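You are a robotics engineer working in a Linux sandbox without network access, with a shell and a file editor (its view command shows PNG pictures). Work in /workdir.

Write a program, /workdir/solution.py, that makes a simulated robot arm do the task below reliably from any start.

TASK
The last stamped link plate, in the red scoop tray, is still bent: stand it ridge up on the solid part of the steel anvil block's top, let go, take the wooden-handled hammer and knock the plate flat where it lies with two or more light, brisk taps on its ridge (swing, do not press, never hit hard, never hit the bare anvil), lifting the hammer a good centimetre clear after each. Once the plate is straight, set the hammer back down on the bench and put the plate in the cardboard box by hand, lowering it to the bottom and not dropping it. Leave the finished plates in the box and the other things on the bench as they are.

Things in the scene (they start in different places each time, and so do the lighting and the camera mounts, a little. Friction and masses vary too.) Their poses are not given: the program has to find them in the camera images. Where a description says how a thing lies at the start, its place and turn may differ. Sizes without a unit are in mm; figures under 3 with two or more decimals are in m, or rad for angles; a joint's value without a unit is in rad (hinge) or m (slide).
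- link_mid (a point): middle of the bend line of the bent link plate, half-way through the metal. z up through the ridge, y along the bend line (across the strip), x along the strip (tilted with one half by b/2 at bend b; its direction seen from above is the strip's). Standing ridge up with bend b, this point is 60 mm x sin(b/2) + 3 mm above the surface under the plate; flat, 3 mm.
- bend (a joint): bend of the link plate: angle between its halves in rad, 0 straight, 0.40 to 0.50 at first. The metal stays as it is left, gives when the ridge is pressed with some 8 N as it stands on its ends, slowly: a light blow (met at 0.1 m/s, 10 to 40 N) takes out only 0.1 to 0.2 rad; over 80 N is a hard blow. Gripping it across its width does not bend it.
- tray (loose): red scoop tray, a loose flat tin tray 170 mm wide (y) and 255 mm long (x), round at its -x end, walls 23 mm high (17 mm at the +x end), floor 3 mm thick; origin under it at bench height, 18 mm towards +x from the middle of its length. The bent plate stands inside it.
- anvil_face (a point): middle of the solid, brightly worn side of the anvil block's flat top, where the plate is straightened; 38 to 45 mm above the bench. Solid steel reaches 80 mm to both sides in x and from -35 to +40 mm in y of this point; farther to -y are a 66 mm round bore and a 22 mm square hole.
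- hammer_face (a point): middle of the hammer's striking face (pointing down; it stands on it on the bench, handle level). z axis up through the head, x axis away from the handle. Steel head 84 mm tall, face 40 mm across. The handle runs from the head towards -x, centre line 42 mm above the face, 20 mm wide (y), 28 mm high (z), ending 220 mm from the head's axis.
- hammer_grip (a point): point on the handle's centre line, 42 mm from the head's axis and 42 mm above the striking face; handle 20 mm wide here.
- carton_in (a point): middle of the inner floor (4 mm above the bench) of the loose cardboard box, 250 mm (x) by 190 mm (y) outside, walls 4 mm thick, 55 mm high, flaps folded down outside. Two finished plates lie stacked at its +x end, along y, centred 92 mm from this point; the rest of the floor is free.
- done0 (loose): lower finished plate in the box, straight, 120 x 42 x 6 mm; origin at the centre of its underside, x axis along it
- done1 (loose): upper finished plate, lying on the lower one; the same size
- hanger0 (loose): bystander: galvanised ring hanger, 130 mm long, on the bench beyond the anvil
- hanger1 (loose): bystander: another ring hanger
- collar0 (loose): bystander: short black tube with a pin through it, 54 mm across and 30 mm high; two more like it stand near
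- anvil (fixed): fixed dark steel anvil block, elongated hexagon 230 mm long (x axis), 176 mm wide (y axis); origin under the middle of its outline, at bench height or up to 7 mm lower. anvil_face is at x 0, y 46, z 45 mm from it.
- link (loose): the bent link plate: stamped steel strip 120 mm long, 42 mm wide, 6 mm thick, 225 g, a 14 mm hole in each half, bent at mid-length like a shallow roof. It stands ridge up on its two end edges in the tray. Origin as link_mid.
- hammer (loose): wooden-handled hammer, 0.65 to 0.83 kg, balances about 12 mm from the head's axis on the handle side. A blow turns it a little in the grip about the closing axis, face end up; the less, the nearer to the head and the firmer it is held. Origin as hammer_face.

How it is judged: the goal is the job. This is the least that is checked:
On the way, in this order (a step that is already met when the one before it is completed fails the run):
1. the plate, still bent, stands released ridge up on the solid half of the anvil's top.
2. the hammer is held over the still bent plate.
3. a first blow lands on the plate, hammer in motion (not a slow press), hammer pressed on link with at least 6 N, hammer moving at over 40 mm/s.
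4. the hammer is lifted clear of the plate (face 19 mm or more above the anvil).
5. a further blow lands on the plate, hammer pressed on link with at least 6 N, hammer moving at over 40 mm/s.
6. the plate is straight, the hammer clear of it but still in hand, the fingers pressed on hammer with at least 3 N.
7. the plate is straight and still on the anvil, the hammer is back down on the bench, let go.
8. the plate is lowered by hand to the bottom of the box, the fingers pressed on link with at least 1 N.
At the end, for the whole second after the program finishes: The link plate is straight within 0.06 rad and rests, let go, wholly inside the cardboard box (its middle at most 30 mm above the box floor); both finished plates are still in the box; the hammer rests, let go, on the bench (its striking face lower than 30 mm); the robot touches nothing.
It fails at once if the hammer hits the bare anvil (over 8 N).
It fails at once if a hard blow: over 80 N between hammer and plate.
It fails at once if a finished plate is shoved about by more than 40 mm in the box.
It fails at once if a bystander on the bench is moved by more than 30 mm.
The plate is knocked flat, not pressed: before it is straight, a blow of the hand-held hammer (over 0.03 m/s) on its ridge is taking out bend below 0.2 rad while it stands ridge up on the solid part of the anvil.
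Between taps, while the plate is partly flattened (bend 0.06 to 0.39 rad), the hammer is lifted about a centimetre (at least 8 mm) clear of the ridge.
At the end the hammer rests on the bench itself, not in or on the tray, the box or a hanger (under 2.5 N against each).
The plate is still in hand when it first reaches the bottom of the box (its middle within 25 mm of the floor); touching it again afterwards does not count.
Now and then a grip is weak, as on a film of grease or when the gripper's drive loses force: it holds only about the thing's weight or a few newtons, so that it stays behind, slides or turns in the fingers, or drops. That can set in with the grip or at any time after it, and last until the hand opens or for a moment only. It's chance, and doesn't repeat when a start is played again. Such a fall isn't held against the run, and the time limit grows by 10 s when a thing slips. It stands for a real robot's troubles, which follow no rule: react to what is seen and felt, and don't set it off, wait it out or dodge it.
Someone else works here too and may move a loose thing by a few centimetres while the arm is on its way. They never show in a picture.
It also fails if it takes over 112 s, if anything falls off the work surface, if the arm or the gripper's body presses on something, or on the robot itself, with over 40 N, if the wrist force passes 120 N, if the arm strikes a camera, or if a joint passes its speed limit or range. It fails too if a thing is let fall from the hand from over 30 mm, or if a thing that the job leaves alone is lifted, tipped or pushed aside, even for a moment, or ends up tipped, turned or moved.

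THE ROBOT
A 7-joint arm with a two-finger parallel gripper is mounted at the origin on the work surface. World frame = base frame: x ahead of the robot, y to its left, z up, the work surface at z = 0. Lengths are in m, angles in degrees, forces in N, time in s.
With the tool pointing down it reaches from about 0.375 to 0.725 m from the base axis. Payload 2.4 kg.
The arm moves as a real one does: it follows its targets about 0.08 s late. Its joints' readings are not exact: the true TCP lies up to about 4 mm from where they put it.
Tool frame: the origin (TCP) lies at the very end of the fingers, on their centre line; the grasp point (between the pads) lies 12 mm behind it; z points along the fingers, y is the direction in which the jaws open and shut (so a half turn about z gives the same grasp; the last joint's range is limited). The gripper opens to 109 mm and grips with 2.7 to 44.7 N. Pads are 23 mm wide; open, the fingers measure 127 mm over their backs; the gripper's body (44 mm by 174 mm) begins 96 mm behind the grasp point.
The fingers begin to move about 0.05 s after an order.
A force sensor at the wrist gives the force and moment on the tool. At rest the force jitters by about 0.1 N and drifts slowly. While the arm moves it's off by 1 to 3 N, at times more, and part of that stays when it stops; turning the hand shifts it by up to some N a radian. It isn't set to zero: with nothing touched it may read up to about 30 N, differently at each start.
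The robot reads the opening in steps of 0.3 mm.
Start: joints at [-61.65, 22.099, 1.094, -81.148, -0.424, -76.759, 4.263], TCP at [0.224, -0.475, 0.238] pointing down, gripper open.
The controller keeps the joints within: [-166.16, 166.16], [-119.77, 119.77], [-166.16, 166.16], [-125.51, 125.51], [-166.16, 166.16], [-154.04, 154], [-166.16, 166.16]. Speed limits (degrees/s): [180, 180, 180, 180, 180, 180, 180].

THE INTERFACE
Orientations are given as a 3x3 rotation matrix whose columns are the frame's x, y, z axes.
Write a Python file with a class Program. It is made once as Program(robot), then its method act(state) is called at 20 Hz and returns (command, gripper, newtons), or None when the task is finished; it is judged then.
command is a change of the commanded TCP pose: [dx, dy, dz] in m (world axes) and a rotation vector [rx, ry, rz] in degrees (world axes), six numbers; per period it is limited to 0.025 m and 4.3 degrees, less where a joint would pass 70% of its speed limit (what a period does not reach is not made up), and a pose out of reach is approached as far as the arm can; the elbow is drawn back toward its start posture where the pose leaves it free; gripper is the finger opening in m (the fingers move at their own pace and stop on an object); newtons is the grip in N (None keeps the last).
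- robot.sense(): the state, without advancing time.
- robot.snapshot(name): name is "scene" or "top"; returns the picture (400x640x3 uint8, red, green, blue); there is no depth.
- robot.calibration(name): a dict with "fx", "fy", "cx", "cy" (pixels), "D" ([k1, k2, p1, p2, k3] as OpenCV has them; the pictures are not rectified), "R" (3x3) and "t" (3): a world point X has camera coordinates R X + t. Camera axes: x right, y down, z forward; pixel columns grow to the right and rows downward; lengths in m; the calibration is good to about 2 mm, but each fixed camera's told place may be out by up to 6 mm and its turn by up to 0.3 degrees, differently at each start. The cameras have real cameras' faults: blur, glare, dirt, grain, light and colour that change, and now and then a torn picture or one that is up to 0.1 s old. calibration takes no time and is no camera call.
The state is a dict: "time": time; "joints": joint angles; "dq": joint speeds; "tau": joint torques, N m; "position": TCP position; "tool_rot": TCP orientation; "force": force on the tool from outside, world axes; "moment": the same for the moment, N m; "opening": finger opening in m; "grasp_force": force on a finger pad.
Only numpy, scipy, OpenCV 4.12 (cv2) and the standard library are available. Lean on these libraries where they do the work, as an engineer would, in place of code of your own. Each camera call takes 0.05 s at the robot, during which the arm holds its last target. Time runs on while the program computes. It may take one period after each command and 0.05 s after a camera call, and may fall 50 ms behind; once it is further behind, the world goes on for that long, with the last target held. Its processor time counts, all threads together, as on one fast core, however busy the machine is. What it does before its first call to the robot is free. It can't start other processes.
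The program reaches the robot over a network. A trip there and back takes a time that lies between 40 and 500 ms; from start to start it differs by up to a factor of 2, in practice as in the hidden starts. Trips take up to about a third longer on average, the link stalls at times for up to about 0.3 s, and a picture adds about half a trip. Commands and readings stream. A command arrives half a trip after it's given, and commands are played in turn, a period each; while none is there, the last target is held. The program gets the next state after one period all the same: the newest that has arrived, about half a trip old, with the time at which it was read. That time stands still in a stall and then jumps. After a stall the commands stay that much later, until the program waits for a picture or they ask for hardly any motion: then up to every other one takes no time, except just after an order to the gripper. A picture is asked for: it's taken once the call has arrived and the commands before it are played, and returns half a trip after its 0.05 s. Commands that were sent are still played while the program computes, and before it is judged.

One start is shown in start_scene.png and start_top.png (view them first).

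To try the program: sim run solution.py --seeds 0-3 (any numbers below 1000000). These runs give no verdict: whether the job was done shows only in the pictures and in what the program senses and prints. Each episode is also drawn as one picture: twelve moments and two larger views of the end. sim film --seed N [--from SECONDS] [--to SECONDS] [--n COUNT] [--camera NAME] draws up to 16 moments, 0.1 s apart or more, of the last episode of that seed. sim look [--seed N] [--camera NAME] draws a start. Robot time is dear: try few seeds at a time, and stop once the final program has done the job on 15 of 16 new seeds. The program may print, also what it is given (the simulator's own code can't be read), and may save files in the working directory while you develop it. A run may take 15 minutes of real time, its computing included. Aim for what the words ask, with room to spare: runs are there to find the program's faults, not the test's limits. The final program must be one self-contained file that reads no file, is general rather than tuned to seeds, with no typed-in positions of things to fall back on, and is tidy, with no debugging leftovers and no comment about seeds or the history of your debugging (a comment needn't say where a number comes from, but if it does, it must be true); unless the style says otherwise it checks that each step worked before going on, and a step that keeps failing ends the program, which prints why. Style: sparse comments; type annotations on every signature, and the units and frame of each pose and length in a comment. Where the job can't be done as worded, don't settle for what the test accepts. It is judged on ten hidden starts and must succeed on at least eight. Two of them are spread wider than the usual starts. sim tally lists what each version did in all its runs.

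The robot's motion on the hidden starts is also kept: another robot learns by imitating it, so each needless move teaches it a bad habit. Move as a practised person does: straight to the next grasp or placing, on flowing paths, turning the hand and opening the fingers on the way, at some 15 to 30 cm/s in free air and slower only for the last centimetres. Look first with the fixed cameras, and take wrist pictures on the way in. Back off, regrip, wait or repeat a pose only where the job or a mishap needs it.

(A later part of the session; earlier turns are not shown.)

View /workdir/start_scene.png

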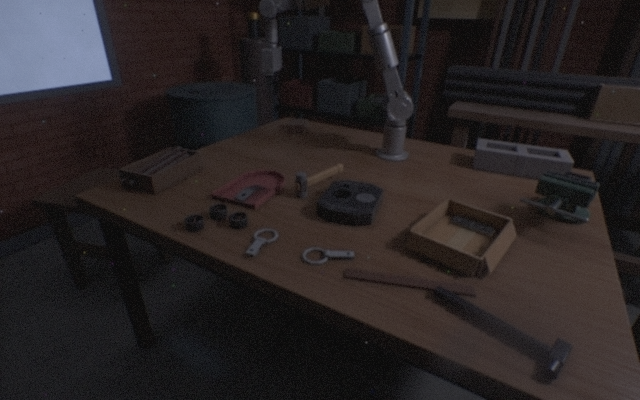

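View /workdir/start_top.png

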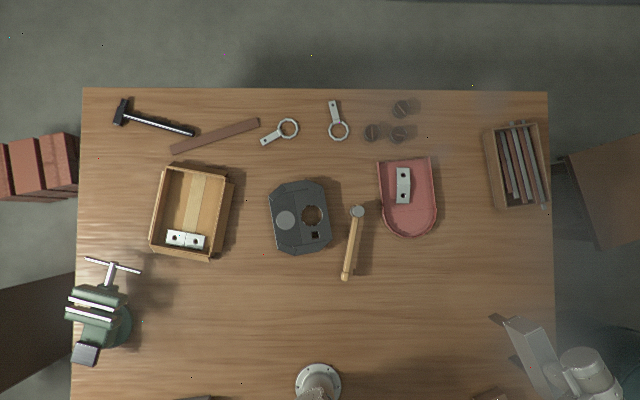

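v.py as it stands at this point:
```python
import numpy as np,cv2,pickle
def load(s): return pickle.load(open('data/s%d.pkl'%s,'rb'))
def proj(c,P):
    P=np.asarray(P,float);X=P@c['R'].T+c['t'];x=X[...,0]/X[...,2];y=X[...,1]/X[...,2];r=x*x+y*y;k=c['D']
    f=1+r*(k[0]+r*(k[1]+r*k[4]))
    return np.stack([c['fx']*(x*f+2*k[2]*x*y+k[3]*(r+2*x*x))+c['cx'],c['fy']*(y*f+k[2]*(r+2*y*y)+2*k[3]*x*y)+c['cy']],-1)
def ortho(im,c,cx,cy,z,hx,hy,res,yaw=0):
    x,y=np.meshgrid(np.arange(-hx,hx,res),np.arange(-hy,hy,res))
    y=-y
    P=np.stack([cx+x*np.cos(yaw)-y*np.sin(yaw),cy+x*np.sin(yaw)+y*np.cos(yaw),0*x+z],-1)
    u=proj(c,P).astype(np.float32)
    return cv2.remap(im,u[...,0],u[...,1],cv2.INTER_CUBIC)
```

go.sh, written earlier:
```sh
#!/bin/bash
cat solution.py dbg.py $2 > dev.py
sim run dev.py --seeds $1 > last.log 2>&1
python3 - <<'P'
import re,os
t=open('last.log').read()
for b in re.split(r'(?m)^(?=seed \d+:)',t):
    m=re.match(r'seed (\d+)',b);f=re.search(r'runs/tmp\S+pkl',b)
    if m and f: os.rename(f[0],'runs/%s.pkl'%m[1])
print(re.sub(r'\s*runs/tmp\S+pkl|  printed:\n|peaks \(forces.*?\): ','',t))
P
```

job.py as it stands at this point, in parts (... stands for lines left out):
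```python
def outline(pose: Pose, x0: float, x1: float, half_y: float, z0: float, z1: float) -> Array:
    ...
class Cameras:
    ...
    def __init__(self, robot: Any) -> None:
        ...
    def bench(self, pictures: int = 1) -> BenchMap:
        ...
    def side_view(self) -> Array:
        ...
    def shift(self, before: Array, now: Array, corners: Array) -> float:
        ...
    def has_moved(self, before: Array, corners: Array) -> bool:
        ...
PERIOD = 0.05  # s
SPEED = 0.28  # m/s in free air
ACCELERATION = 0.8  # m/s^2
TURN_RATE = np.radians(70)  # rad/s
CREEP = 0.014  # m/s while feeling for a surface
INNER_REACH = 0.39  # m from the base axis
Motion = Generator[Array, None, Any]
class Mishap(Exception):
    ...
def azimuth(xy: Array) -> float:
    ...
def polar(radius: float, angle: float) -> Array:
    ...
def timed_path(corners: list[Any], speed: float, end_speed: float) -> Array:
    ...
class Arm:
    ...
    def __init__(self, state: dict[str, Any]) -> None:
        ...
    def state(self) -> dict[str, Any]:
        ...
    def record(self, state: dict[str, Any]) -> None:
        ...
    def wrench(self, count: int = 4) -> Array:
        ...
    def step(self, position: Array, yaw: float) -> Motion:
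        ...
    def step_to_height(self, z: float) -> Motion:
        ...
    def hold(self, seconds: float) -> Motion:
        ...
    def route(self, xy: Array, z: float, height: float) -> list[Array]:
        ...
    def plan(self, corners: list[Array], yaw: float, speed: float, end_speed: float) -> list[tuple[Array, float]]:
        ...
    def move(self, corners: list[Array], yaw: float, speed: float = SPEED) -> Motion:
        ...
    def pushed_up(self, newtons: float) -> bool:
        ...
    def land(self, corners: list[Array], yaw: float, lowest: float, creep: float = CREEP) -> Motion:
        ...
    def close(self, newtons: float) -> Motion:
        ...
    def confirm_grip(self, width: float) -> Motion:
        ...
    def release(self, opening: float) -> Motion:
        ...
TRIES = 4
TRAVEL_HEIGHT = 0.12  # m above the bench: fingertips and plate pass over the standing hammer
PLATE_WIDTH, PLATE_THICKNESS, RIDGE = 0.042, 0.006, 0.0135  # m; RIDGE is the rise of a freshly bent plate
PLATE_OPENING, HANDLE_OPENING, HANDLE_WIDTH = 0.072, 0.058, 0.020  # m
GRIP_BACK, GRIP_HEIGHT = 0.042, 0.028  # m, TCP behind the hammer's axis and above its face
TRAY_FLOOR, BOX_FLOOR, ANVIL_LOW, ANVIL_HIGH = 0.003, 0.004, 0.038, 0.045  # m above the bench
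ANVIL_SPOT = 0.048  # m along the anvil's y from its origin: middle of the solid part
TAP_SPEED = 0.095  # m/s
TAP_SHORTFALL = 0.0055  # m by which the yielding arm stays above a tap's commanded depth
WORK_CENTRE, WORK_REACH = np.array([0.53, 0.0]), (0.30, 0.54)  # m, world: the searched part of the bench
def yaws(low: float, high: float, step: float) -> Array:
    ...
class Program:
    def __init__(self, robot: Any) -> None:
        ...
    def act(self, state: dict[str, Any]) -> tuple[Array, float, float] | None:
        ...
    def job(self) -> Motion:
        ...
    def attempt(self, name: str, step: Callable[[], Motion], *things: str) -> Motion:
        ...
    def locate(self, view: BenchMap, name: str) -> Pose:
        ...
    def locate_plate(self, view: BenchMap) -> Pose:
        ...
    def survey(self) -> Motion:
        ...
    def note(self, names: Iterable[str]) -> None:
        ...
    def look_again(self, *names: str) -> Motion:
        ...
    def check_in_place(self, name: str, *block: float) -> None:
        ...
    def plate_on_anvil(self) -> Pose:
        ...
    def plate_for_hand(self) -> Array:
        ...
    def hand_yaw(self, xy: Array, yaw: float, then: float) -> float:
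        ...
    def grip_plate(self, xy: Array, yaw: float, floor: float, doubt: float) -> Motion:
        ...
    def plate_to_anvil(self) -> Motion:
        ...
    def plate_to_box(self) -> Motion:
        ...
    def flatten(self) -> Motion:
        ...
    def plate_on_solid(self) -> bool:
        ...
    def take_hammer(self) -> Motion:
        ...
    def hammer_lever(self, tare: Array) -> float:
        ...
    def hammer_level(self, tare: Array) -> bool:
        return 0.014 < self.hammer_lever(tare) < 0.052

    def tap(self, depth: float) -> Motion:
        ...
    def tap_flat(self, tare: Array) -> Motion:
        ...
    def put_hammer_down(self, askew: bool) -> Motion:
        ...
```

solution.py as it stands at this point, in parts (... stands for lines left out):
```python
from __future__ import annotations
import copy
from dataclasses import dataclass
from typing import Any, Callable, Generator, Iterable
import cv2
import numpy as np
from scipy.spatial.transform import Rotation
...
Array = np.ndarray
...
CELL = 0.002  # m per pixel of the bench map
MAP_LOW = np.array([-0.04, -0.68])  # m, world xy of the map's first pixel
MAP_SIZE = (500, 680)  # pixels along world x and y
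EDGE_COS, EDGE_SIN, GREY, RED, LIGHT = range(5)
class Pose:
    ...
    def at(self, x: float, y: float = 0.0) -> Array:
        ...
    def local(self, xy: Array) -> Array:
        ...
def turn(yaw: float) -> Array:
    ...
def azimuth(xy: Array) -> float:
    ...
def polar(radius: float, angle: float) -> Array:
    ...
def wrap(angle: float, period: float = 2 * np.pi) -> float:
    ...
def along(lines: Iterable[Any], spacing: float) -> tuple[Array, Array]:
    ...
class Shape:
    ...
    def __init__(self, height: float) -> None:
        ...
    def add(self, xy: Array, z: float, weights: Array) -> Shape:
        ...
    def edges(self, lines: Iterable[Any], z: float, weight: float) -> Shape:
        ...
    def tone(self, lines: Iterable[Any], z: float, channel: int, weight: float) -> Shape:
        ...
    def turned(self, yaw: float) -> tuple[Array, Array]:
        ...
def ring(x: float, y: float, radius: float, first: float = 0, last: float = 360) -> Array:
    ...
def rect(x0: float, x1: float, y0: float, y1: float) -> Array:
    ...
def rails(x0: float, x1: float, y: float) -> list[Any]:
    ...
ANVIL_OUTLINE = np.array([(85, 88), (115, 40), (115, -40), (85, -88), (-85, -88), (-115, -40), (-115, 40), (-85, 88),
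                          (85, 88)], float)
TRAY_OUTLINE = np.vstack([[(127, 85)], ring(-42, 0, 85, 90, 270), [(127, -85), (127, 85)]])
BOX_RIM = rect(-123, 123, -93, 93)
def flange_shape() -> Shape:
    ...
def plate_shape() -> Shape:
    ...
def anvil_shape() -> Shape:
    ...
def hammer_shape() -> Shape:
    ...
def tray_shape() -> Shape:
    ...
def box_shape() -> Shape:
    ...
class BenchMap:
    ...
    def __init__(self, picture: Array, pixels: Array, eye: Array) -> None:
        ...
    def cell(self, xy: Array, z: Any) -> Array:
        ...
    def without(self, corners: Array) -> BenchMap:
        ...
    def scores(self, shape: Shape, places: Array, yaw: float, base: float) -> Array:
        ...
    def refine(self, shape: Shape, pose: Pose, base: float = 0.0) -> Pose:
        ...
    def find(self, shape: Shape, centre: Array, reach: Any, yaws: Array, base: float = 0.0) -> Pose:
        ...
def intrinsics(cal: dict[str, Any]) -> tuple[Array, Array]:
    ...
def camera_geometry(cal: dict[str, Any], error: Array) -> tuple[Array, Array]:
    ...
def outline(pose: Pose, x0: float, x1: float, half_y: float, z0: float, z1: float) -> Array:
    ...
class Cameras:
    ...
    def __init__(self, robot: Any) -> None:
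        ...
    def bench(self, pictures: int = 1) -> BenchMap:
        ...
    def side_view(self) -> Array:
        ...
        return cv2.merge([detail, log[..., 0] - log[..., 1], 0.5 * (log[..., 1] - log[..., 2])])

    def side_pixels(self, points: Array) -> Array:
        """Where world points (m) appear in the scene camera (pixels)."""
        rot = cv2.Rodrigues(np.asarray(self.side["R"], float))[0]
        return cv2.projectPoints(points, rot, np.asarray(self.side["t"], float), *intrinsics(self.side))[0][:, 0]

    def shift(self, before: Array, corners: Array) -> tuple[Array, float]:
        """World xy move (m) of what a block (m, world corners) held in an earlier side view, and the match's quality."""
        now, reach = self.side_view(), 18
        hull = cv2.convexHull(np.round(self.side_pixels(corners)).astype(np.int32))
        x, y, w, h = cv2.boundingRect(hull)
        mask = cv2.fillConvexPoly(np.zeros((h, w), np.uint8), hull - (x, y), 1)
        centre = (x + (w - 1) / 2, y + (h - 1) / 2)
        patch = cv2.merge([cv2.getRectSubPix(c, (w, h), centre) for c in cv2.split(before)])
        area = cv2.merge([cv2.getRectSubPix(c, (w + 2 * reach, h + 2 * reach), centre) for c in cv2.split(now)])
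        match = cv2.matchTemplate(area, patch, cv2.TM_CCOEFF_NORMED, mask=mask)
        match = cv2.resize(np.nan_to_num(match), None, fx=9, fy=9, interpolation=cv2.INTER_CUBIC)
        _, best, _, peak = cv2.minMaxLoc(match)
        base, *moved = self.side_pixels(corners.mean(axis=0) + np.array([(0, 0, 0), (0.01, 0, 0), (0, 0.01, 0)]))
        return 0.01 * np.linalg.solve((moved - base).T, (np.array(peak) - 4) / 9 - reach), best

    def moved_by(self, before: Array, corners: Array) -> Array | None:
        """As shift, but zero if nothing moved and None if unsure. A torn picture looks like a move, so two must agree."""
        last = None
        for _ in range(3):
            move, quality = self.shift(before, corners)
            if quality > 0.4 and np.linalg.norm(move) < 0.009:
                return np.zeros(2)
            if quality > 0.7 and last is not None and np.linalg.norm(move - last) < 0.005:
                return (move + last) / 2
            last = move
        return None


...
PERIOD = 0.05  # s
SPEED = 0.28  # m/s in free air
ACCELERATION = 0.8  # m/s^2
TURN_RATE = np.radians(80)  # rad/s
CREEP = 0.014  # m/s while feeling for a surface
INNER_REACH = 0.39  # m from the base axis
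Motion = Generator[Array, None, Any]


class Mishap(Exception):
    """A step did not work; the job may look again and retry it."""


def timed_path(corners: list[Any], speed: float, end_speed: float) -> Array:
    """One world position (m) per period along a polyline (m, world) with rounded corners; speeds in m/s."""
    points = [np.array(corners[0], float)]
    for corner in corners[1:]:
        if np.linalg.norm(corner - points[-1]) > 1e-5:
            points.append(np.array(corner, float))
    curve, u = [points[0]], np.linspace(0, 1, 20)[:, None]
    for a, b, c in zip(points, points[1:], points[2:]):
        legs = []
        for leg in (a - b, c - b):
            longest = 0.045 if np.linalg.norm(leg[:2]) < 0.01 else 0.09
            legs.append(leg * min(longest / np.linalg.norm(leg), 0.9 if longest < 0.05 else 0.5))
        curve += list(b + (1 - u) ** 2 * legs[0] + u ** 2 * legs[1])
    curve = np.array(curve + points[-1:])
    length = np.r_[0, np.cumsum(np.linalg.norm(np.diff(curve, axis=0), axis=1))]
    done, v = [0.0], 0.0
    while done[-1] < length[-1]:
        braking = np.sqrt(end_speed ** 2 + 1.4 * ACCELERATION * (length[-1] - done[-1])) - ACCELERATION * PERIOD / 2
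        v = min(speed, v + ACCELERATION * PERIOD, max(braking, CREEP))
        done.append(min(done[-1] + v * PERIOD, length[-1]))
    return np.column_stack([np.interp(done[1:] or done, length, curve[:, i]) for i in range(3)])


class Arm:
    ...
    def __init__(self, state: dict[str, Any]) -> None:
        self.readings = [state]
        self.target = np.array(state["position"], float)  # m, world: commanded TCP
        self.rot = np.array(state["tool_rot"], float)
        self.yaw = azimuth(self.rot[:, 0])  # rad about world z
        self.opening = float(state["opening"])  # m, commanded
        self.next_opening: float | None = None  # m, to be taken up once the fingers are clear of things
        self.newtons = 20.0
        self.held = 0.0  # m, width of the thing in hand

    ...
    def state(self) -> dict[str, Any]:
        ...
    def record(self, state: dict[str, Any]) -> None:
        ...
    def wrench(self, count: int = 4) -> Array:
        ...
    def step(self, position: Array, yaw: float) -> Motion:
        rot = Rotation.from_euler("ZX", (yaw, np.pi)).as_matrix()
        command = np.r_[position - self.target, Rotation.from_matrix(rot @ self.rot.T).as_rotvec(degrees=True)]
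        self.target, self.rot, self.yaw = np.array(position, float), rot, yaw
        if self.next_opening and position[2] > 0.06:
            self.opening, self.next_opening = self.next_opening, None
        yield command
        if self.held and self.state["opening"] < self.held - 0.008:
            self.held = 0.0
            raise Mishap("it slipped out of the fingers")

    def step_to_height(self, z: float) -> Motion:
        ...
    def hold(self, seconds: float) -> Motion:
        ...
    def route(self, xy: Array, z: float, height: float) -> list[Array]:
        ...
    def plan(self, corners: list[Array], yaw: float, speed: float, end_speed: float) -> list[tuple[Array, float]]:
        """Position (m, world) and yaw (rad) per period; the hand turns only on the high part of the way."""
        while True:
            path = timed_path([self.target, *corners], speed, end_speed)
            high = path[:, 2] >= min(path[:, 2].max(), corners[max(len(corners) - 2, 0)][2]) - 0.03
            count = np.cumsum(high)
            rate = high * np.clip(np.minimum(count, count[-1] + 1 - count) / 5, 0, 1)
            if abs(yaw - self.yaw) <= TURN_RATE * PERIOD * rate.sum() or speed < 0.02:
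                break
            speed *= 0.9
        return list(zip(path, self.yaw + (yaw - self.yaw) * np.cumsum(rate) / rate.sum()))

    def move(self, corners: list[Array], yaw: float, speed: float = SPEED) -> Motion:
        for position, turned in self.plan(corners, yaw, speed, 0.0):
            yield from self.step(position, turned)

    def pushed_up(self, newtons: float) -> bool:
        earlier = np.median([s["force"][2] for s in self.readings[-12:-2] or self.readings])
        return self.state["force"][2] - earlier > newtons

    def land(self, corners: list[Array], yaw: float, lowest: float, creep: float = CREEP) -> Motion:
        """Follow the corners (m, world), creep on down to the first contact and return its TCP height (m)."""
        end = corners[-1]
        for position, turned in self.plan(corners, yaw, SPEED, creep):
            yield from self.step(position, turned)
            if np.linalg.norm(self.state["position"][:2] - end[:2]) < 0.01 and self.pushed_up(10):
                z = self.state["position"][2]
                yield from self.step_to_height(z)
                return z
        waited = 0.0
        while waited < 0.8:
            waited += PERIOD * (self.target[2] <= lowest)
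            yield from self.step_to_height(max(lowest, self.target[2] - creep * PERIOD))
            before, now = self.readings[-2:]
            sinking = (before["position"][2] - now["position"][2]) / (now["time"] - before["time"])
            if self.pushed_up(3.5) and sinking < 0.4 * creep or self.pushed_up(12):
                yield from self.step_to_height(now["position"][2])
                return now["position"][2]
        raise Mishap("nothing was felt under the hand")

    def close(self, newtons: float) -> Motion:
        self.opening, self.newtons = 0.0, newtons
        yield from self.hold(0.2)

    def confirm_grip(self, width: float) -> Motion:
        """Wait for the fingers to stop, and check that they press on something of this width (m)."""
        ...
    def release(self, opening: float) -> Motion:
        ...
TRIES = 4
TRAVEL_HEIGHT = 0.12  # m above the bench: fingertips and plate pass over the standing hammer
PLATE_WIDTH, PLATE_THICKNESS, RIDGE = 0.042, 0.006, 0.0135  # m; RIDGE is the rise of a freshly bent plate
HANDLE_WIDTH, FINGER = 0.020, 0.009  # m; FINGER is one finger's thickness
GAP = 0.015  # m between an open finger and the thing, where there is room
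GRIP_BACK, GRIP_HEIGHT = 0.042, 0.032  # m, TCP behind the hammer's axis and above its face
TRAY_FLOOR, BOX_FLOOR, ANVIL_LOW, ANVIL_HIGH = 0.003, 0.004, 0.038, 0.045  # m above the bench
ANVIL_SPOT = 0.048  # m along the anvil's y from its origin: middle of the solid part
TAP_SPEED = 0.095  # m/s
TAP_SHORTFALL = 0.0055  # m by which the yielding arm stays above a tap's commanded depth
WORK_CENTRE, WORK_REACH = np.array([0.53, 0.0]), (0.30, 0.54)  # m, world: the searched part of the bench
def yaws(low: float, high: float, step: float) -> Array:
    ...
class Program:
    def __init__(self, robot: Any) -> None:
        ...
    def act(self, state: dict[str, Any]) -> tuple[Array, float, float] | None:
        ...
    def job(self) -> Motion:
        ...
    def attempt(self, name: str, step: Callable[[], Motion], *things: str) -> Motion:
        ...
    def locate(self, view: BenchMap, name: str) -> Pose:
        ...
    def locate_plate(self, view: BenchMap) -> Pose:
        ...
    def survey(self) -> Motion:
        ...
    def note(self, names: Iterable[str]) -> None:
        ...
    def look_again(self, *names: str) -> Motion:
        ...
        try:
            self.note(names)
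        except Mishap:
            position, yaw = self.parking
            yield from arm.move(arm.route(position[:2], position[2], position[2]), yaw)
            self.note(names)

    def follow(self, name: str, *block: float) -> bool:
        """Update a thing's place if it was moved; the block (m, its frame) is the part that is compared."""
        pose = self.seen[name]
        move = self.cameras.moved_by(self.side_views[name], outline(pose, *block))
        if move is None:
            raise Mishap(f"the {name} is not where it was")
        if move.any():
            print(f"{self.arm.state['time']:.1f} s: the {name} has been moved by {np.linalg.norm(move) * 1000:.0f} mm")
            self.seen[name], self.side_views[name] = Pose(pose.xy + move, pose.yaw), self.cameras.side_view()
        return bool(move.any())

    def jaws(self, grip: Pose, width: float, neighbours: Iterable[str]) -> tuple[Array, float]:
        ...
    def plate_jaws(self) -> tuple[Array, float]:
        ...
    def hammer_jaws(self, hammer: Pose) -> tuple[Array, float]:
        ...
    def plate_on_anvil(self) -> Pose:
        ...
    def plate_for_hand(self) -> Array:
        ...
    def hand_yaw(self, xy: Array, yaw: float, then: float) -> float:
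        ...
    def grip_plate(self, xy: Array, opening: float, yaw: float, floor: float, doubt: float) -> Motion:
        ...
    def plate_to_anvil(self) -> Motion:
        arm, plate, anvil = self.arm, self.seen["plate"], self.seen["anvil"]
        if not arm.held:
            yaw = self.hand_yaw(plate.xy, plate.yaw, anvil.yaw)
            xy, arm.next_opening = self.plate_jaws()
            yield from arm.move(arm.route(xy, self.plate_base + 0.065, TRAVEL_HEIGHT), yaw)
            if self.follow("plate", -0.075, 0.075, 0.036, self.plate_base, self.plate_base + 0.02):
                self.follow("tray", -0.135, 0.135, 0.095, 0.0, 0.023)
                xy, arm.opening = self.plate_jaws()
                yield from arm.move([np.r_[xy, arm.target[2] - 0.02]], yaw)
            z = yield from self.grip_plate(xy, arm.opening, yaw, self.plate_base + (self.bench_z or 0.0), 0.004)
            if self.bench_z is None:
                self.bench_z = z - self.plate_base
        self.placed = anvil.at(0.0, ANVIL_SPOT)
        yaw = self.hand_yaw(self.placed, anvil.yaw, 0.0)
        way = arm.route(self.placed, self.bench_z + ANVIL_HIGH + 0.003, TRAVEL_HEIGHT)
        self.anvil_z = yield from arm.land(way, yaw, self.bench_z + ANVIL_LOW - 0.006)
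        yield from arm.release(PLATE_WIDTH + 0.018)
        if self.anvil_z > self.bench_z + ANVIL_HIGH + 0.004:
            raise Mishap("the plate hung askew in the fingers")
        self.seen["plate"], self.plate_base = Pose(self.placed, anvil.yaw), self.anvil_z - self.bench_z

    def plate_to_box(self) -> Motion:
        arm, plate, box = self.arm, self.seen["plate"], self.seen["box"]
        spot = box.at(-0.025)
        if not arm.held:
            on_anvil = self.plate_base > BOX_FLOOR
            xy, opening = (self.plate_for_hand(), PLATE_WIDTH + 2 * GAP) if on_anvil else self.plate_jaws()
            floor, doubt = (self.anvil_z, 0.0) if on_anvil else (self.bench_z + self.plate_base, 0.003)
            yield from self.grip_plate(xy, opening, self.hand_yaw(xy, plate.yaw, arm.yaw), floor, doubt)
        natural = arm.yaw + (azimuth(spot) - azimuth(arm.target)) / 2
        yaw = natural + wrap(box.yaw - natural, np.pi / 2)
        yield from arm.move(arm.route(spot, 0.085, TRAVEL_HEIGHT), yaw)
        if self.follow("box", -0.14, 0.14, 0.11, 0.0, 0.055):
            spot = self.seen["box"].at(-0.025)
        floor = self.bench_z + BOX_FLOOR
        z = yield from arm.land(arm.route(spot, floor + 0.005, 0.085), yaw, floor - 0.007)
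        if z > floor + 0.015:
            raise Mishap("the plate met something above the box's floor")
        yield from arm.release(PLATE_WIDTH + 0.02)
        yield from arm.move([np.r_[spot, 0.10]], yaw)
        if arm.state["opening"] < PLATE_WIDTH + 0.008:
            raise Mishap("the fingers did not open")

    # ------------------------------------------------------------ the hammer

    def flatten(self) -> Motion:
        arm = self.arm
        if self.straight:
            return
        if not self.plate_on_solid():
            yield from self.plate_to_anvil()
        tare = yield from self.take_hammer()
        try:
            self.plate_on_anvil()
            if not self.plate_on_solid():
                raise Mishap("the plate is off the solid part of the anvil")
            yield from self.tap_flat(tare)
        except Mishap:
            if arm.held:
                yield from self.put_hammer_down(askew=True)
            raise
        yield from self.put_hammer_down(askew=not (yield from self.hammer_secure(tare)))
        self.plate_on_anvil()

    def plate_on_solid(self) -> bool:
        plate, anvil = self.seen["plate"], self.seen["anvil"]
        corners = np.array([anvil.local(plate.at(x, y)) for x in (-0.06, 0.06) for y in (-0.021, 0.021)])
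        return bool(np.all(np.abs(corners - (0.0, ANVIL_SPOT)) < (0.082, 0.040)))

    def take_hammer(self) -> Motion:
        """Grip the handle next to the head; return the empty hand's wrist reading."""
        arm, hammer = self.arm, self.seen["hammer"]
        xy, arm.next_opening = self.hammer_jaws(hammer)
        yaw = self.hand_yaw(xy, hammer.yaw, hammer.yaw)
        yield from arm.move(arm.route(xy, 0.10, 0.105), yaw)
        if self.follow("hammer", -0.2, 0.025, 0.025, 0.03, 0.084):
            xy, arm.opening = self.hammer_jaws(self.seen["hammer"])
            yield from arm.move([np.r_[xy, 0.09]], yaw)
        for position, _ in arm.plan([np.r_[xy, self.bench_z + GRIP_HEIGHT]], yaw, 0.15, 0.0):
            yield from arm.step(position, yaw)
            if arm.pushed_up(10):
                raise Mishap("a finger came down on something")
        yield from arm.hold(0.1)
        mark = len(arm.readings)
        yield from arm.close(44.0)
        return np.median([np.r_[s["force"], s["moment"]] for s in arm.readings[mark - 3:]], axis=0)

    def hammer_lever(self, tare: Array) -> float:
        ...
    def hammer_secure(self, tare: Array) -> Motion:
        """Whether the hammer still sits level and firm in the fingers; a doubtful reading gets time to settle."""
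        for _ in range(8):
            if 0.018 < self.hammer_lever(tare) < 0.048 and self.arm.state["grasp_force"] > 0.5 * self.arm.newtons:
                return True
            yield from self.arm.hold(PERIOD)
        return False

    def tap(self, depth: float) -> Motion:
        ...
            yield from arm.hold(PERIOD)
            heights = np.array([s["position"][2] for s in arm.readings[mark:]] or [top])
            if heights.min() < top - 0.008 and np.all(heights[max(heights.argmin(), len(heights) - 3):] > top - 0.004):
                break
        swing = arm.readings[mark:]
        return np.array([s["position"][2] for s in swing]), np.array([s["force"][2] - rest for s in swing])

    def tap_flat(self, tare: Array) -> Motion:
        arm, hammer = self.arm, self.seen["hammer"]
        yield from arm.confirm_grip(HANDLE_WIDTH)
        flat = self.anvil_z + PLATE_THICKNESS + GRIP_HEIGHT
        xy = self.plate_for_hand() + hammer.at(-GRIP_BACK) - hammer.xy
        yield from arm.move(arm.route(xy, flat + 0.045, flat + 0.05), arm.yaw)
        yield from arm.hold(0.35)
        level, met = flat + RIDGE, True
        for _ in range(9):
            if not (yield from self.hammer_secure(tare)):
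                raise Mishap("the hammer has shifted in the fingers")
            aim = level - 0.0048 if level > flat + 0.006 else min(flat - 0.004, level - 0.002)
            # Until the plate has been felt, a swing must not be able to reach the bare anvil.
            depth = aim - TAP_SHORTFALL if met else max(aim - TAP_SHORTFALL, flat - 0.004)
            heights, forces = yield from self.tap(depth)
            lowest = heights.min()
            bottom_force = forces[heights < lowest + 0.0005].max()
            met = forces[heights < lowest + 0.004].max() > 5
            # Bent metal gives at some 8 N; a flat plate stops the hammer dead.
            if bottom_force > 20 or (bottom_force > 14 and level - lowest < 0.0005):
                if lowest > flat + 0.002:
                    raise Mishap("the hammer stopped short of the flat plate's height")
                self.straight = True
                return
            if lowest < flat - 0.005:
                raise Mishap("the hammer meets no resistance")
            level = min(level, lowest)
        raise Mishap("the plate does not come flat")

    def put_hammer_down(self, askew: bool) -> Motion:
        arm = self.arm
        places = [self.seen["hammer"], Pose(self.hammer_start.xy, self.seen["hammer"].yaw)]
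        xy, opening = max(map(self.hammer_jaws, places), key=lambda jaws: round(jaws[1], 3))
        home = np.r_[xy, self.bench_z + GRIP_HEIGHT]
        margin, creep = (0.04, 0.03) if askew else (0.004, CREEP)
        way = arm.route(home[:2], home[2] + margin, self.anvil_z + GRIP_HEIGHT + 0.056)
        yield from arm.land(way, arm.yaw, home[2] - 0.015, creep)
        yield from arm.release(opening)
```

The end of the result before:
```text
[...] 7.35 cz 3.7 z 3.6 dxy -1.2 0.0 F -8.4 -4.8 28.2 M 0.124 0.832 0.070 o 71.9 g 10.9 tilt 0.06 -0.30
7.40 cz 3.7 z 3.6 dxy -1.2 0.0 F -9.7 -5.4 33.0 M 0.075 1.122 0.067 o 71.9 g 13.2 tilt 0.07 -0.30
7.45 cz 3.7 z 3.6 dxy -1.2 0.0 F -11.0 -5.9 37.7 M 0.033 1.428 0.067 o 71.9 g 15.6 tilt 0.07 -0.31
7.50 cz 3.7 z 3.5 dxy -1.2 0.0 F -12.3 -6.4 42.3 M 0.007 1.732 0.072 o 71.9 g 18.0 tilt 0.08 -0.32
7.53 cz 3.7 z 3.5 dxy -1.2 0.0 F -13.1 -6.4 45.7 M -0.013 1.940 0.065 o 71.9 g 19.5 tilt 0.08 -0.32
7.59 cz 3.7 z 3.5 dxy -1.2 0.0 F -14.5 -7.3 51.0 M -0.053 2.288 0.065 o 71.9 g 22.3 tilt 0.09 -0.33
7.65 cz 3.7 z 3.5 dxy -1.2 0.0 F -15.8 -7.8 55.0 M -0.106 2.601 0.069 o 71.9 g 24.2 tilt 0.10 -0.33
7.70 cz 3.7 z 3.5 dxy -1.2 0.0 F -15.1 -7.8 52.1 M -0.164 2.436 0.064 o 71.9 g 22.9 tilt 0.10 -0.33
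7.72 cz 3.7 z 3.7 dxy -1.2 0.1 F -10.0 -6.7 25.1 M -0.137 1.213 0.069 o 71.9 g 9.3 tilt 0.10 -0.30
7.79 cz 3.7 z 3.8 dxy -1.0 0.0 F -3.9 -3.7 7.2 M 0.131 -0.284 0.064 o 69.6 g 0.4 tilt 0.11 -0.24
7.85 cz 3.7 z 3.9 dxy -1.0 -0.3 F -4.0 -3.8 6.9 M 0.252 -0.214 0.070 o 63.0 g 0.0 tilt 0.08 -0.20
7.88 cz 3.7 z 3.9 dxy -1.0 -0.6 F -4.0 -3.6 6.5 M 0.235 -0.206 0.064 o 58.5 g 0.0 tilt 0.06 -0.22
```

```bash
cd /workdir; cat > t4.py <<'E'
from v import *
import solution as S,glob,os
class R:
    def snapshot(s,n): return s.ims.pop(0)
    def calibration(s,n): return s.cal[n]
truth={2:(17,-9),3:(-13,22),8:(9,13),9:(-21,-11),13:(-17,-27)};tiles=[]
for seed in range(1,16):
    if not os.path.exists('runs/%d.pkl'%seed): continue
    d=pickle.load(open('runs/%d.pkl'%seed,'rb'));r=R();r.cal=d['cal'];C=S.Cameras(r);sc=[p[2] for p in d['pics'] if p[0]=='scene']
    r.ims=[p[2] for p in d['pics'][:3]];m=C.bench(3);P=m.find(S.hammer_shape(),S.WORK_CENTRE,S.WORK_REACH,S.yaws(-60,60,3))
    r.ims=[sc[0],sc[2]];b=C.side_view();n=C.side_view();out=[]
    head=lambda rr,z0,z1:np.array([(*P.at(*S.polar(rr,a)),z) for a in np.arange(0,6.28,.785) for z in(z0,z1)])
    for parts in ([S.outline(P,-.2,.025,.025,.03,.084)],[head(.028,.0,.088)],[head(.028,.02,.09),S.outline(P,-.225,0,.016,.024,.06)],[head(.028,.02,.09),S.outline(P,-.09,0,.016,.024,.06)]):
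      for w in ((1,1,1),):
        mk=np.zeros((400,640),np.uint8)
        for c in parts: cv2.fillConvexPoly(mk,cv2.convexHull(C.side_pixels(c).round().astype(np.int32)),1)
        x,y,ww,hh=cv2.boundingRect(mk);w=np.float32(w)
        mt=cv2.matchTemplate(n[y-14:y+hh+14,x-14:x+ww+14]*w,b[y:y+hh,x:x+ww]*w,cv2.TM_CCOEFF_NORMED,mask=mk[y:y+hh,x:x+ww])
        mt=cv2.resize(mt,None,fx=9,fy=9,interpolation=cv2.INTER_CUBIC);_,best,_,pk=cv2.minMaxLoc(mt);px=(np.array(pk)-4)/9-14
        c=parts[0].mean(0);J=np.array([proj(r.cal['scene'],c+e*.01)-proj(r.cal['scene'],c) for e in np.eye(3)[:2]]).T/10
        out.append('%5.1f %5.1f (%.2f)'%(*(np.linalg.solve(J,px)-truth.get(seed,(0,0))),best))
    print(seed,' | '.join(out))
    if seed in truth or seed==6:
        t=[np.clip(i[y-25:y+50,x-20:x+70]*(100/i[150:300,200:500].mean()),0,255).astype(np.uint8) for i in(sc[0],sc[2])]
        tiles.append(cv2.resize(np.vstack(t),None,fx=3.6,fy=3.6,interpolation=cv2.INTER_CUBIC))
cv2.imwrite('z.png',np.hstack(tiles)[...,::-1])
E
python3 t4.py
```

View /workdir/z.png

```text
1   2.3   0.8 (0.89) |  -0.5  -0.7 (0.98) |   1.1   1.0 (0.92) |   1.4   0.4 (0.98)
2   1.7  -0.5 (0.88) |   0.8   0.1 (0.98) |   0.1   0.1 (0.97) |   0.9   0.3 (0.98)
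3  -1.9  -1.7 (0.88) |  -0.5  -2.1 (0.66) |  -0.7  -3.2 (0.87) |  -1.3  -3.6 (0.83)
4   1.7   0.9 (0.94) |   0.7   0.5 (0.98) |   0.9   0.1 (0.98) |   1.5   0.9 (0.98)
6   1.2   1.1 (0.76) |  -0.2   0.3 (0.99) |   0.8   1.3 (0.80) |  -0.8  -0.1 (0.99)
7   1.3   1.7 (0.91) |   1.1   1.6 (0.95) |   1.8   2.1 (0.95) |   1.1   1.6 (0.96)
8  -0.2   0.5 (0.96) |  -1.3  -1.0 (0.99) |  -1.4  -0.6 (0.99) |  -1.5  -0.3 (0.99)
9  16.5   5.8 (0.67) |  10.5   4.6 (0.77) |  13.3   4.4 (0.78) |  11.8   3.8 (0.75)
10   3.2   1.5 (0.90) |   1.5   1.5 (0.98) |   1.1   0.3 (0.98) |   0.9   0.6 (0.98)
11   1.5   1.9 (0.86) |  -0.8  -0.5 (0.97) |  -0.4   0.7 (0.96) |  -1.0  -0.2 (0.98)
12  -0.0   0.0 (0.92) |   0.5   0.8 (0.98) |   0.7   0.5 (0.98) |  -0.0   0.0 (0.98)
13   1.0  -0.0 (0.67) |  -0.1  -0.1 (0.92) |   2.7   1.4 (0.80) |   0.2   0.1 (0.92)
14   1.9   0.5 (0.89) |   1.3   1.1 (0.95) |   1.7   0.5 (0.95) |   0.8   0.4 (0.96)
15   2.2   0.1 (0.89) |   2.2   1.6 (0.88) |   1.8   0.4 (0.93) |   1.7   0.8 (0.92)
```

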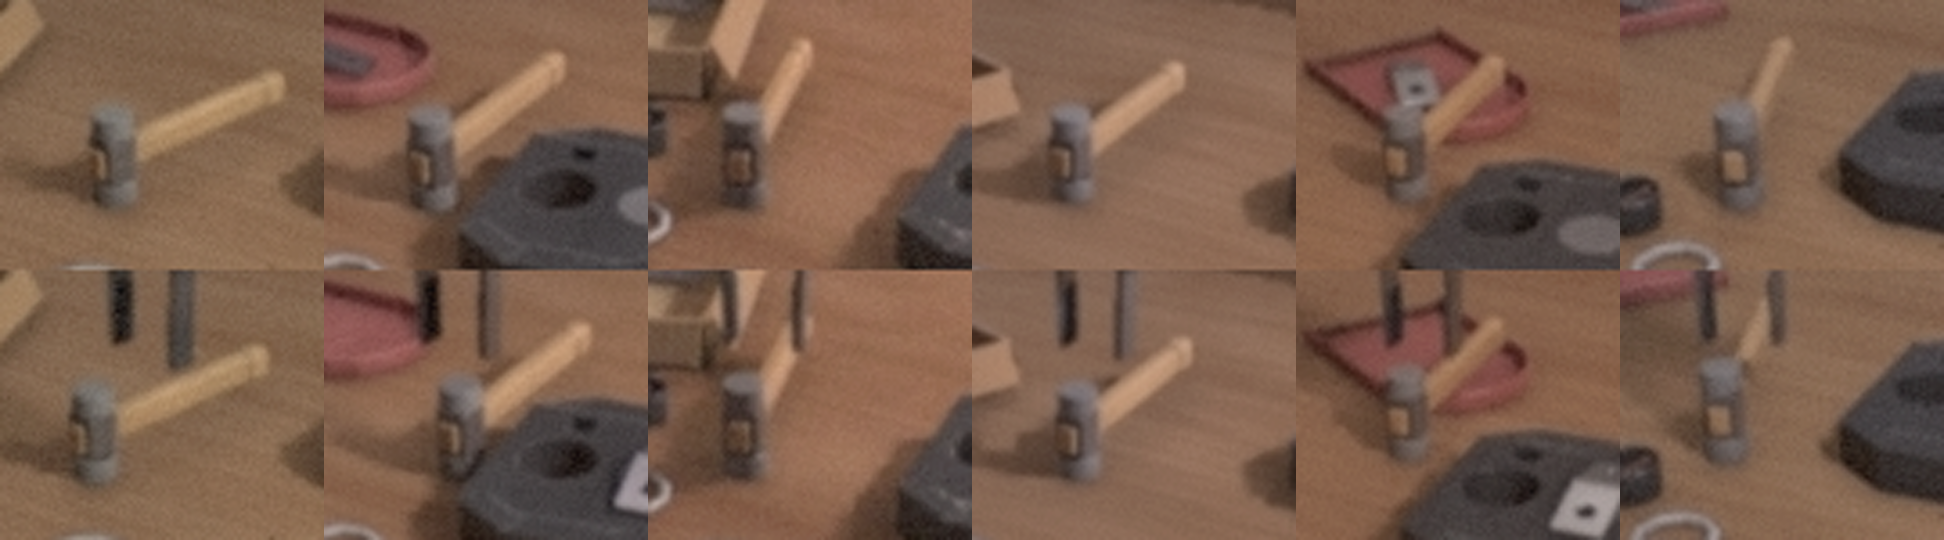

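```bash
cd /workdir; cat > edlib.py <<'E'
s=open('solution.py').read()
def rep(a,b):
    global s
    assert s.count(a)>=1,a
    s=s.replace(a,b)
def between(a,b,new):
    global s
    i=s.index(a);j=s.index(b,i) if b else len(s);s=s[:i]+new+s[j:]
def save(): open('solution.py','w').write(s)
E
cat > ed2.py <<'E'
from edlib import *
between("    def shift(self","        centre = (x + (w","""    def shift(self, before: Array, blocks: list[Array]) -> tuple[Array, float]:
        \"\"\"World xy move (m) of what blocks (m, world corners) held in an earlier side view, and the match's quality.\"\"\"
        now, reach = self.side_view(), 18
        mask = np.zeros(now.shape[:2], np.uint8)
        for corners in blocks:
            cv2.fillConvexPoly(mask, cv2.convexHull(np.round(self.side_pixels(corners)).astype(np.int32)), 1)
        x, y, w, h = cv2.boundingRect(mask)
""")
rep("mask=mask)","mask=mask[y:y + h, x:x + w])")
rep("self.side_pixels(corners.mean(axis=0)","self.side_pixels(blocks[0].mean(axis=0)")
rep("def moved_by(self, before: Array, corners: Array)","def moved_by(self, before: Array, blocks: list[Array])")
rep("self.shift(before, corners)","self.shift(before, blocks)")
rep("quality > 0.4 and np.linalg.norm(move) < 0.009","quality > 0.5 and np.linalg.norm(move) < 0.007")
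rep("quality > 0.7 and last","quality > 0.8 and last")
rep("*block: float) -> bool","*blocks: tuple[float, ...]) -> bool")
rep("the block (m, its frame) is the part that is compared","the blocks (m, its frame; see outline) are what is compared")
rep("outline(pose, *block))","[outline(pose, *block) for block in blocks])")
rep('"plate", -0.075, 0.075, 0.036, self.plate_base, self.plate_base + 0.02)','"plate", (-0.072, 0.072, 0.032, self.plate_base, self.plate_base + 0.018))')
rep('"tray", -0.135, 0.135, 0.095, 0.0, 0.023)','"tray", (-0.135, 0.135, 0.095, 0.0, 0.023))')
rep('"box", -0.14, 0.14, 0.11, 0.0, 0.055)','"box", (-0.14, 0.14, 0.11, 0.0, 0.05))')
rep('"hammer", -0.2, 0.025, 0.025, 0.03, 0.084)','"hammer", (-0.022, 0.022, 0.022, 0.02, 0.09), (-0.09, 0.0, 0.016, 0.024, 0.06))')
between("        waited = 0.0\n","    def close(",'''        z = yield from self.feel_down(lowest, creep)
        if z is None:
            raise Mishap("nothing was felt under the hand")
        return z

    def feel_down(self, lowest: float, speed: float, patience: float = 0.5) -> Motion:
        """Sink at speed (m/s) to the TCP height lowest (m); return the height (m) of a contact, or None."""
        start, deadline = self.target[2], np.inf
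        while self.state["time"] < deadline:
            # The target never runs far ahead of the readings, so a late link cannot build up force.
            limit = max(lowest, min(start, self.state["position"][2]) - 0.4 * speed)
            yield from self.step_to_height(min(self.target[2], max(limit, self.target[2] - speed * PERIOD)))
            before, now = self.readings[-2:]
            sinking = (before["position"][2] - now["position"][2]) / (now["time"] - before["time"])
            if self.pushed_up(3.5) and sinking < 0.4 * speed or self.pushed_up(8):
                yield from self.step_to_height(now["position"][2])
                return now["position"][2]
            if deadline == np.inf and now["position"][2] < lowest + 0.005:
                deadline = now["time"] + patience
            elif self.readings[-20:][0]["position"][2] - now["position"][2] < 0.0002 and now["position"][2] < start:
                deadline = min(deadline, now["time"] + 2.0)
        return None

''')
between("    def flatten(self)","    def plate_on_solid",'''    def flatten(self) -> Motion:
        arm = self.arm
        if self.straight:
            return
        if not self.plate_on_solid():
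            yield from self.plate_to_anvil()
        tare = yield from self.take_hammer()
        try:
            self.plate_on_anvil()
            if not self.plate_on_solid():
                raise Mishap("the plate is off the solid part of the anvil")
            stop_z = yield from self.tap_flat(tare)
        except Mishap:
            if arm.held:
                yield from self.put_hammer_down(0.04, 0.03)
            raise
        self.straight = True
        sag = max(0.0, stop_z - self.anvil_z - PLATE_THICKNESS - GRIP_HEIGHT)
        rest_z = yield from self.put_hammer_down(sag + 0.004, CREEP)
        # The same hammer face has now touched the plate and the bench, however it sat in the fingers.
        ridge = (stop_z - self.anvil_z) - (rest_z - self.bench_z) - PLATE_THICKNESS
        if ridge > 0.0015:
            self.straight = False
            raise Mishap(f"the plate still stands {ridge * 1000:.1f} mm proud")
        self.plate_on_anvil()

''')
rep("def tap_flat(self, tare: Array) -> Motion:\n",'def tap_flat(self, tare: Array) -> Motion:\n        """Tap until the plate stops the hammer dead; return the TCP height (m) at which it does."""\n')
between("        yield from arm.move(arm.route(xy, flat + 0.045","        level, met",'''        yield from arm.move(arm.route(xy, flat + RIDGE + 0.032, flat + 0.05), arm.yaw, end_speed=0.035)
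        if (yield from arm.feel_down(flat + RIDGE + 0.014, 0.035, 0.15)) is not None:
            raise Mishap("the hammer hangs low in the fingers")
''')
between("    def move(self","    def pushed_up",'''    def move(self, corners: list[Array], yaw: float, end_speed: float = 0.0) -> Motion:
        for position, turned in self.plan(corners, yaw, SPEED, end_speed):
            yield from self.step(position, turned)

''')
between("                if lowest > flat + 0.002:","            if lowest < flat - 0.005","                return lowest\n")
rep("            level = min(level, lowest)\n","            level = lowest\n")
rep("(bottom_force > 14 and level - lowest < 0.0005)","(bottom_force > 14 and abs(level - lowest) < 0.0005 and taps)")
rep("for _ in range(9):","for taps in range(9):")
rep("0.018 < self.hammer_lever(tare) < 0.048","0.014 < self.hammer_lever(tare) < 0.05")
between("    def put_hammer_down",None,'''    def put_hammer_down(self, margin: float, creep: float) -> Motion:
        """Stand the hammer on the bench, creeping (m/s) over the last margin (m); return the TCP height (m) there."""
        arm = self.arm
        places = [self.seen["hammer"], Pose(self.hammer_start.xy, self.seen["hammer"].yaw)]
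        xy, opening = max(map(self.hammer_jaws, places), key=lambda jaws: round(jaws[1], 3))
        home = self.bench_z + GRIP_HEIGHT
        yield from arm.move(arm.route(xy, home + 0.042, self.anvil_z + GRIP_HEIGHT + 0.056), arm.yaw, 0.07)
        z = yield from arm.land([np.r_[xy, home + margin]], arm.yaw, home - 0.015, creep, 0.07)
        yield from arm.release(opening)
        return z
''')
rep("creep: float = CREEP) -> Motion","creep: float = CREEP,\n             speed: float = SPEED) -> Motion")
rep("self.plan(corners, yaw, SPEED, creep)","self.plan(corners, yaw, speed, creep)")
rep("def timed_path(corners: list[Any], speed: float, end_speed: float)","def timed_path(corners: list[Any], start_speed: float, speed: float, end_speed: float)")
rep("done, v = [0.0], 0.0","done, v = [0.0], start_speed")
rep("timed_path([self.target, *corners], speed, end_speed)","timed_path([self.target, *corners], self.speed, speed, end_speed)")
rep("        self.next_opening: float","        self.speed = 0.0  # m/s, handed on from one move to the next\n        self.next_opening: float")
rep("        self.target, self.rot, self.yaw = np.array(position, float), rot, yaw\n","        self.target, self.rot, self.yaw, self.speed = np.array(position, float), rot, yaw, 0.0\n")
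rep('''SPEED, end_speed):
            yield from self.step(position, turned)
''','''SPEED, end_speed):
            yield from self.step(position, turned)
        self.speed = end_speed
''')
save()
E
python3 ed2.py; ./go.sh 9-10,16-21 | grep -v drawn
```

```text
seed 9: ran (35.41 s, 0.47 s of it while the program computed)
  {'wrist_N': 27.51, 'joint_speed': 0.35}; upsets: ['hammer was moved 22 mm at 6.7 s']
    10.4 s, knocking the plate flat: the hammer is not where it was
    done: the plate is straight and in the box
    a(0.663,0.027,8|1.01) t(0.406,-0.256,243|0.79) b(0.458,0.336,60|0.82) h(0.607,-0.147,8|1.27) p(0.398,-0.282,43|1.51) sh1,0|0.99 @5.0 land3.8 @8.7 land46.2 sh-9,-7|0.77 sh-9,-7|0.78 sh-9,-7|0.77 h(0.587,-0.158,8|1.24) p(0.654,0.075,8|1.59) sh-1,-0|0.99 onanvil(-3,1,-0|1.58) L23 TAP[3.2>10.0 F9/20] L29 TAP[-0.3>6.7 F17/18] L20 TAP[-3.6>5.0 F19/19] L14 L14 L21 TAP[-9.5>2.1 F36/36] @25.9 land36.4 onanvil(-1,2,-0|1.56) @28.8 land46.1 sh1,-0|0.75 @32.9 land4.9
seed 10: ran (34.04 s, 0.33 s of it while the program computed)
  {'wrist_N': 21.37, 'joint_speed': 0.36}
    done: the plate is straight and in the box
    a(0.618,0.071,0|1.13) t(0.425,0.360,328|1.10) b(0.573,-0.407,101|0.99) h(0.510,-0.197,-4|1.37) p(0.408,0.358,144|1.45) sh-1,-1|0.96 @7.1 land4.0 @10.5 land45.8 sh-0,0|0.98 onanvil(1,-0,0|1.57) L24 TAP[3.2>8.6 F11/15] L28 TAP[-1.7>3.9 F7/14] L25 TAP[-9.5>-0.4 F25/25] @23.1 land33.2 onanvil(4,1,0|1.59) @26.5 land45.8 sh0,-0|0.88 @31.5 land5.3
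seed 16: ran (37.95 s, 0.46 s of it while the program computed)
  {'wrist_N': 32.58, 'joint_speed': 0.31}; upsets: ['hammer was moved 20 mm at 3.0 s']
    3.5 s, standing the plate on the anvil: the plate is not where it was
    16.2 s: the hammer has been moved by 18 mm
    done: the plate is straight and in the box
    a(0.596,0.081,-9|1.08) t(0.580,-0.306,172|0.99) b(0.431,0.365,57|0.93) h(0.646,-0.166,-6|1.40) p(0.571,-0.307,139|1.53) sh8,-5|0.74 sh9,-5|0.76 sh8,-5|0.75 t(0.580,-0.306,172|1.00) p(0.571,-0.307,138|1.53) sh1,1|0.87 @10.4 land4.3 @14.4 land41.9 sh18,-3|0.84 sh18,-3|0.82 onanvil(-1,2,0|1.63) L17 TAP[3.2>10.4 F11/21] L11 L11 L11 L17 TAP[0.1>8.3 F19/19] L32 TAP[-2.0>5.6 F16/16] L19 TAP[-9.5>2.9 F41/41] @28.3 land37.1 onanvil(2,3,0|1.52) @31.3 land42.0 sh3,-0|0.65 @35.4 land5.2
seed 17: ran (34.74 s, 0.43 s of it while the program computed)
  {'wrist_N': 31.47, 'joint_speed': 0.38}
    done: the plate is straight and in the box
    a(0.499,0.075,10|1.16) t(0.451,0.397,352|1.11) b(0.505,-0.333,4|1.00) h(0.669,-0.146,-20|1.47) p(0.475,0.389,171|1.41) sh-1,-1|0.95 @7.5 land3.9 @11.1 land42.0 sh-1,-0|0.97 onanvil(4,2,-0|1.53) L34 TAP[3.2>7.4 F8/18] L30 TAP[-2.9>2.2 F10/17] L40 TAP[-9.5>-1.9 F33/33] @23.9 land32.0 onanvil(6,2,-0|1.57) @27.1 land41.9 sh2,1|0.85 @32.1 land5.3
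seed 18: ran (34.43 s, 0.54 s of it while the program computed)
  {'wrist_N': 27.96, 'joint_speed': 0.33}; upsets: ['hammer was moved 35 mm at 7.9 s']
    12.5 s: the hammer has been moved by 34 mm
    done: the plate is straight and in the box
    a(0.498,0.179,9|1.10) t(0.430,-0.321,208|1.00) b(0.493,0.436,98|0.94) h(0.635,-0.094,-4|1.18) p(0.430,-0.316,40|1.44) sh2,1|0.97 @5.8 land3.8 @10.4 land39.1 sh30,17|0.85 sh29,16|0.85 onanvil(-5,1,0|1.55) L31 TAP[3.2>7.5 F8/16] L41 TAP[-2.8>2.3 F7/16] L34 TAP[-9.5>-1.6 F34/34] @24.6 land32.4 onanvil(-3,2,0|1.55) @27.9 land39.0 sh2,-0|0.79 @31.8 land5.3
seed 19: ran (36.13 s, 0.42 s of it while the program computed)
  {'wrist_N': 25.76, 'joint_speed': 0.64}
    12.5 s, knocking the plate flat: it slipped out of the fingers
    done: the plate is straight and in the box
    a(0.536,0.032,6|1.15) t(0.465,-0.285,115|0.99) b(0.385,0.395,224|0.98) h(0.669,-0.138,-4|1.36) p(0.483,-0.286,142|1.56) sh1,-0|0.98 @4.9 land4.0 @8.6 land42.0 sh1,1|0.97 onanvil(0,3,0|1.60) h(0.670,-0.131,-4|1.35) p(0.532,0.083,6|1.59) sh1,0|0.99 onanvil(0,3,0|1.60) L30 TAP[3.2>7.8 F9/18] L32 TAP[-2.5>2.6 F7/16] L38 TAP[-9.5>-1.0 F36/36] @26.6 land33.0 onanvil(3,4,0|1.62) @29.4 land42.2 sh1,-1|0.80 @33.6 land5.0
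seed 20: ran (33.46 s, 0.41 s of it while the program computed)
  {'wrist_N': 28.34, 'joint_speed': 0.49}; upsets: ['hammer was moved 26 mm at 6.8 s']
    11.2 s: the hammer has been moved by 27 mm
    done: the plate is straight and in the box
    a(0.691,0.040,4|1.09) t(0.424,-0.393,259|0.89) b(0.445,0.266,278|0.93) h(0.658,-0.099,-1|1.36) p(0.423,-0.416,64|1.52) sh2,3|0.98 @5.0 land4.4 @9.7 land39.9 sh-21,16|0.89 sh-22,14|0.90 onanvil(3,2,-0|1.60) L30 TAP[3.2>8.9 F6/14] L24 TAP[-1.4>4.8 F4/14] L31 TAP[-9.5>0.2 F23/23] @23.3 land33.7 onanvil(5,2,-1|1.60) @26.3 land40.2 sh2,-0|0.86 @30.7 land5.1
seed 21: ran (33.53 s, 0.36 s of it while the program computed)
  {'wrist_N': 25.69, 'joint_speed': 0.39}
    done: the plate is straight and in the box
    a(0.583,0.168,-5|1.12) t(0.400,0.349,46|1.06) b(0.459,-0.423,244|0.97) h(0.619,0.029,11|1.23) p(0.418,0.331,60|1.41) sh2,1|0.94 @6.8 land3.7 @10.5 land39.4 sh-2,-0|0.93 onanvil(-4,1,1|1.59) L33 TAP[3.2>8.4 F12/14] L20 TAP[-1.9>3.7 F9/15] L25 TAP[-9.5>-1.1 F23/23] @22.9 land33.1 onanvil(-2,2,1|1.63) @25.7 land39.3 sh2,2|0.80 @31.0 land5.4
8 run
```

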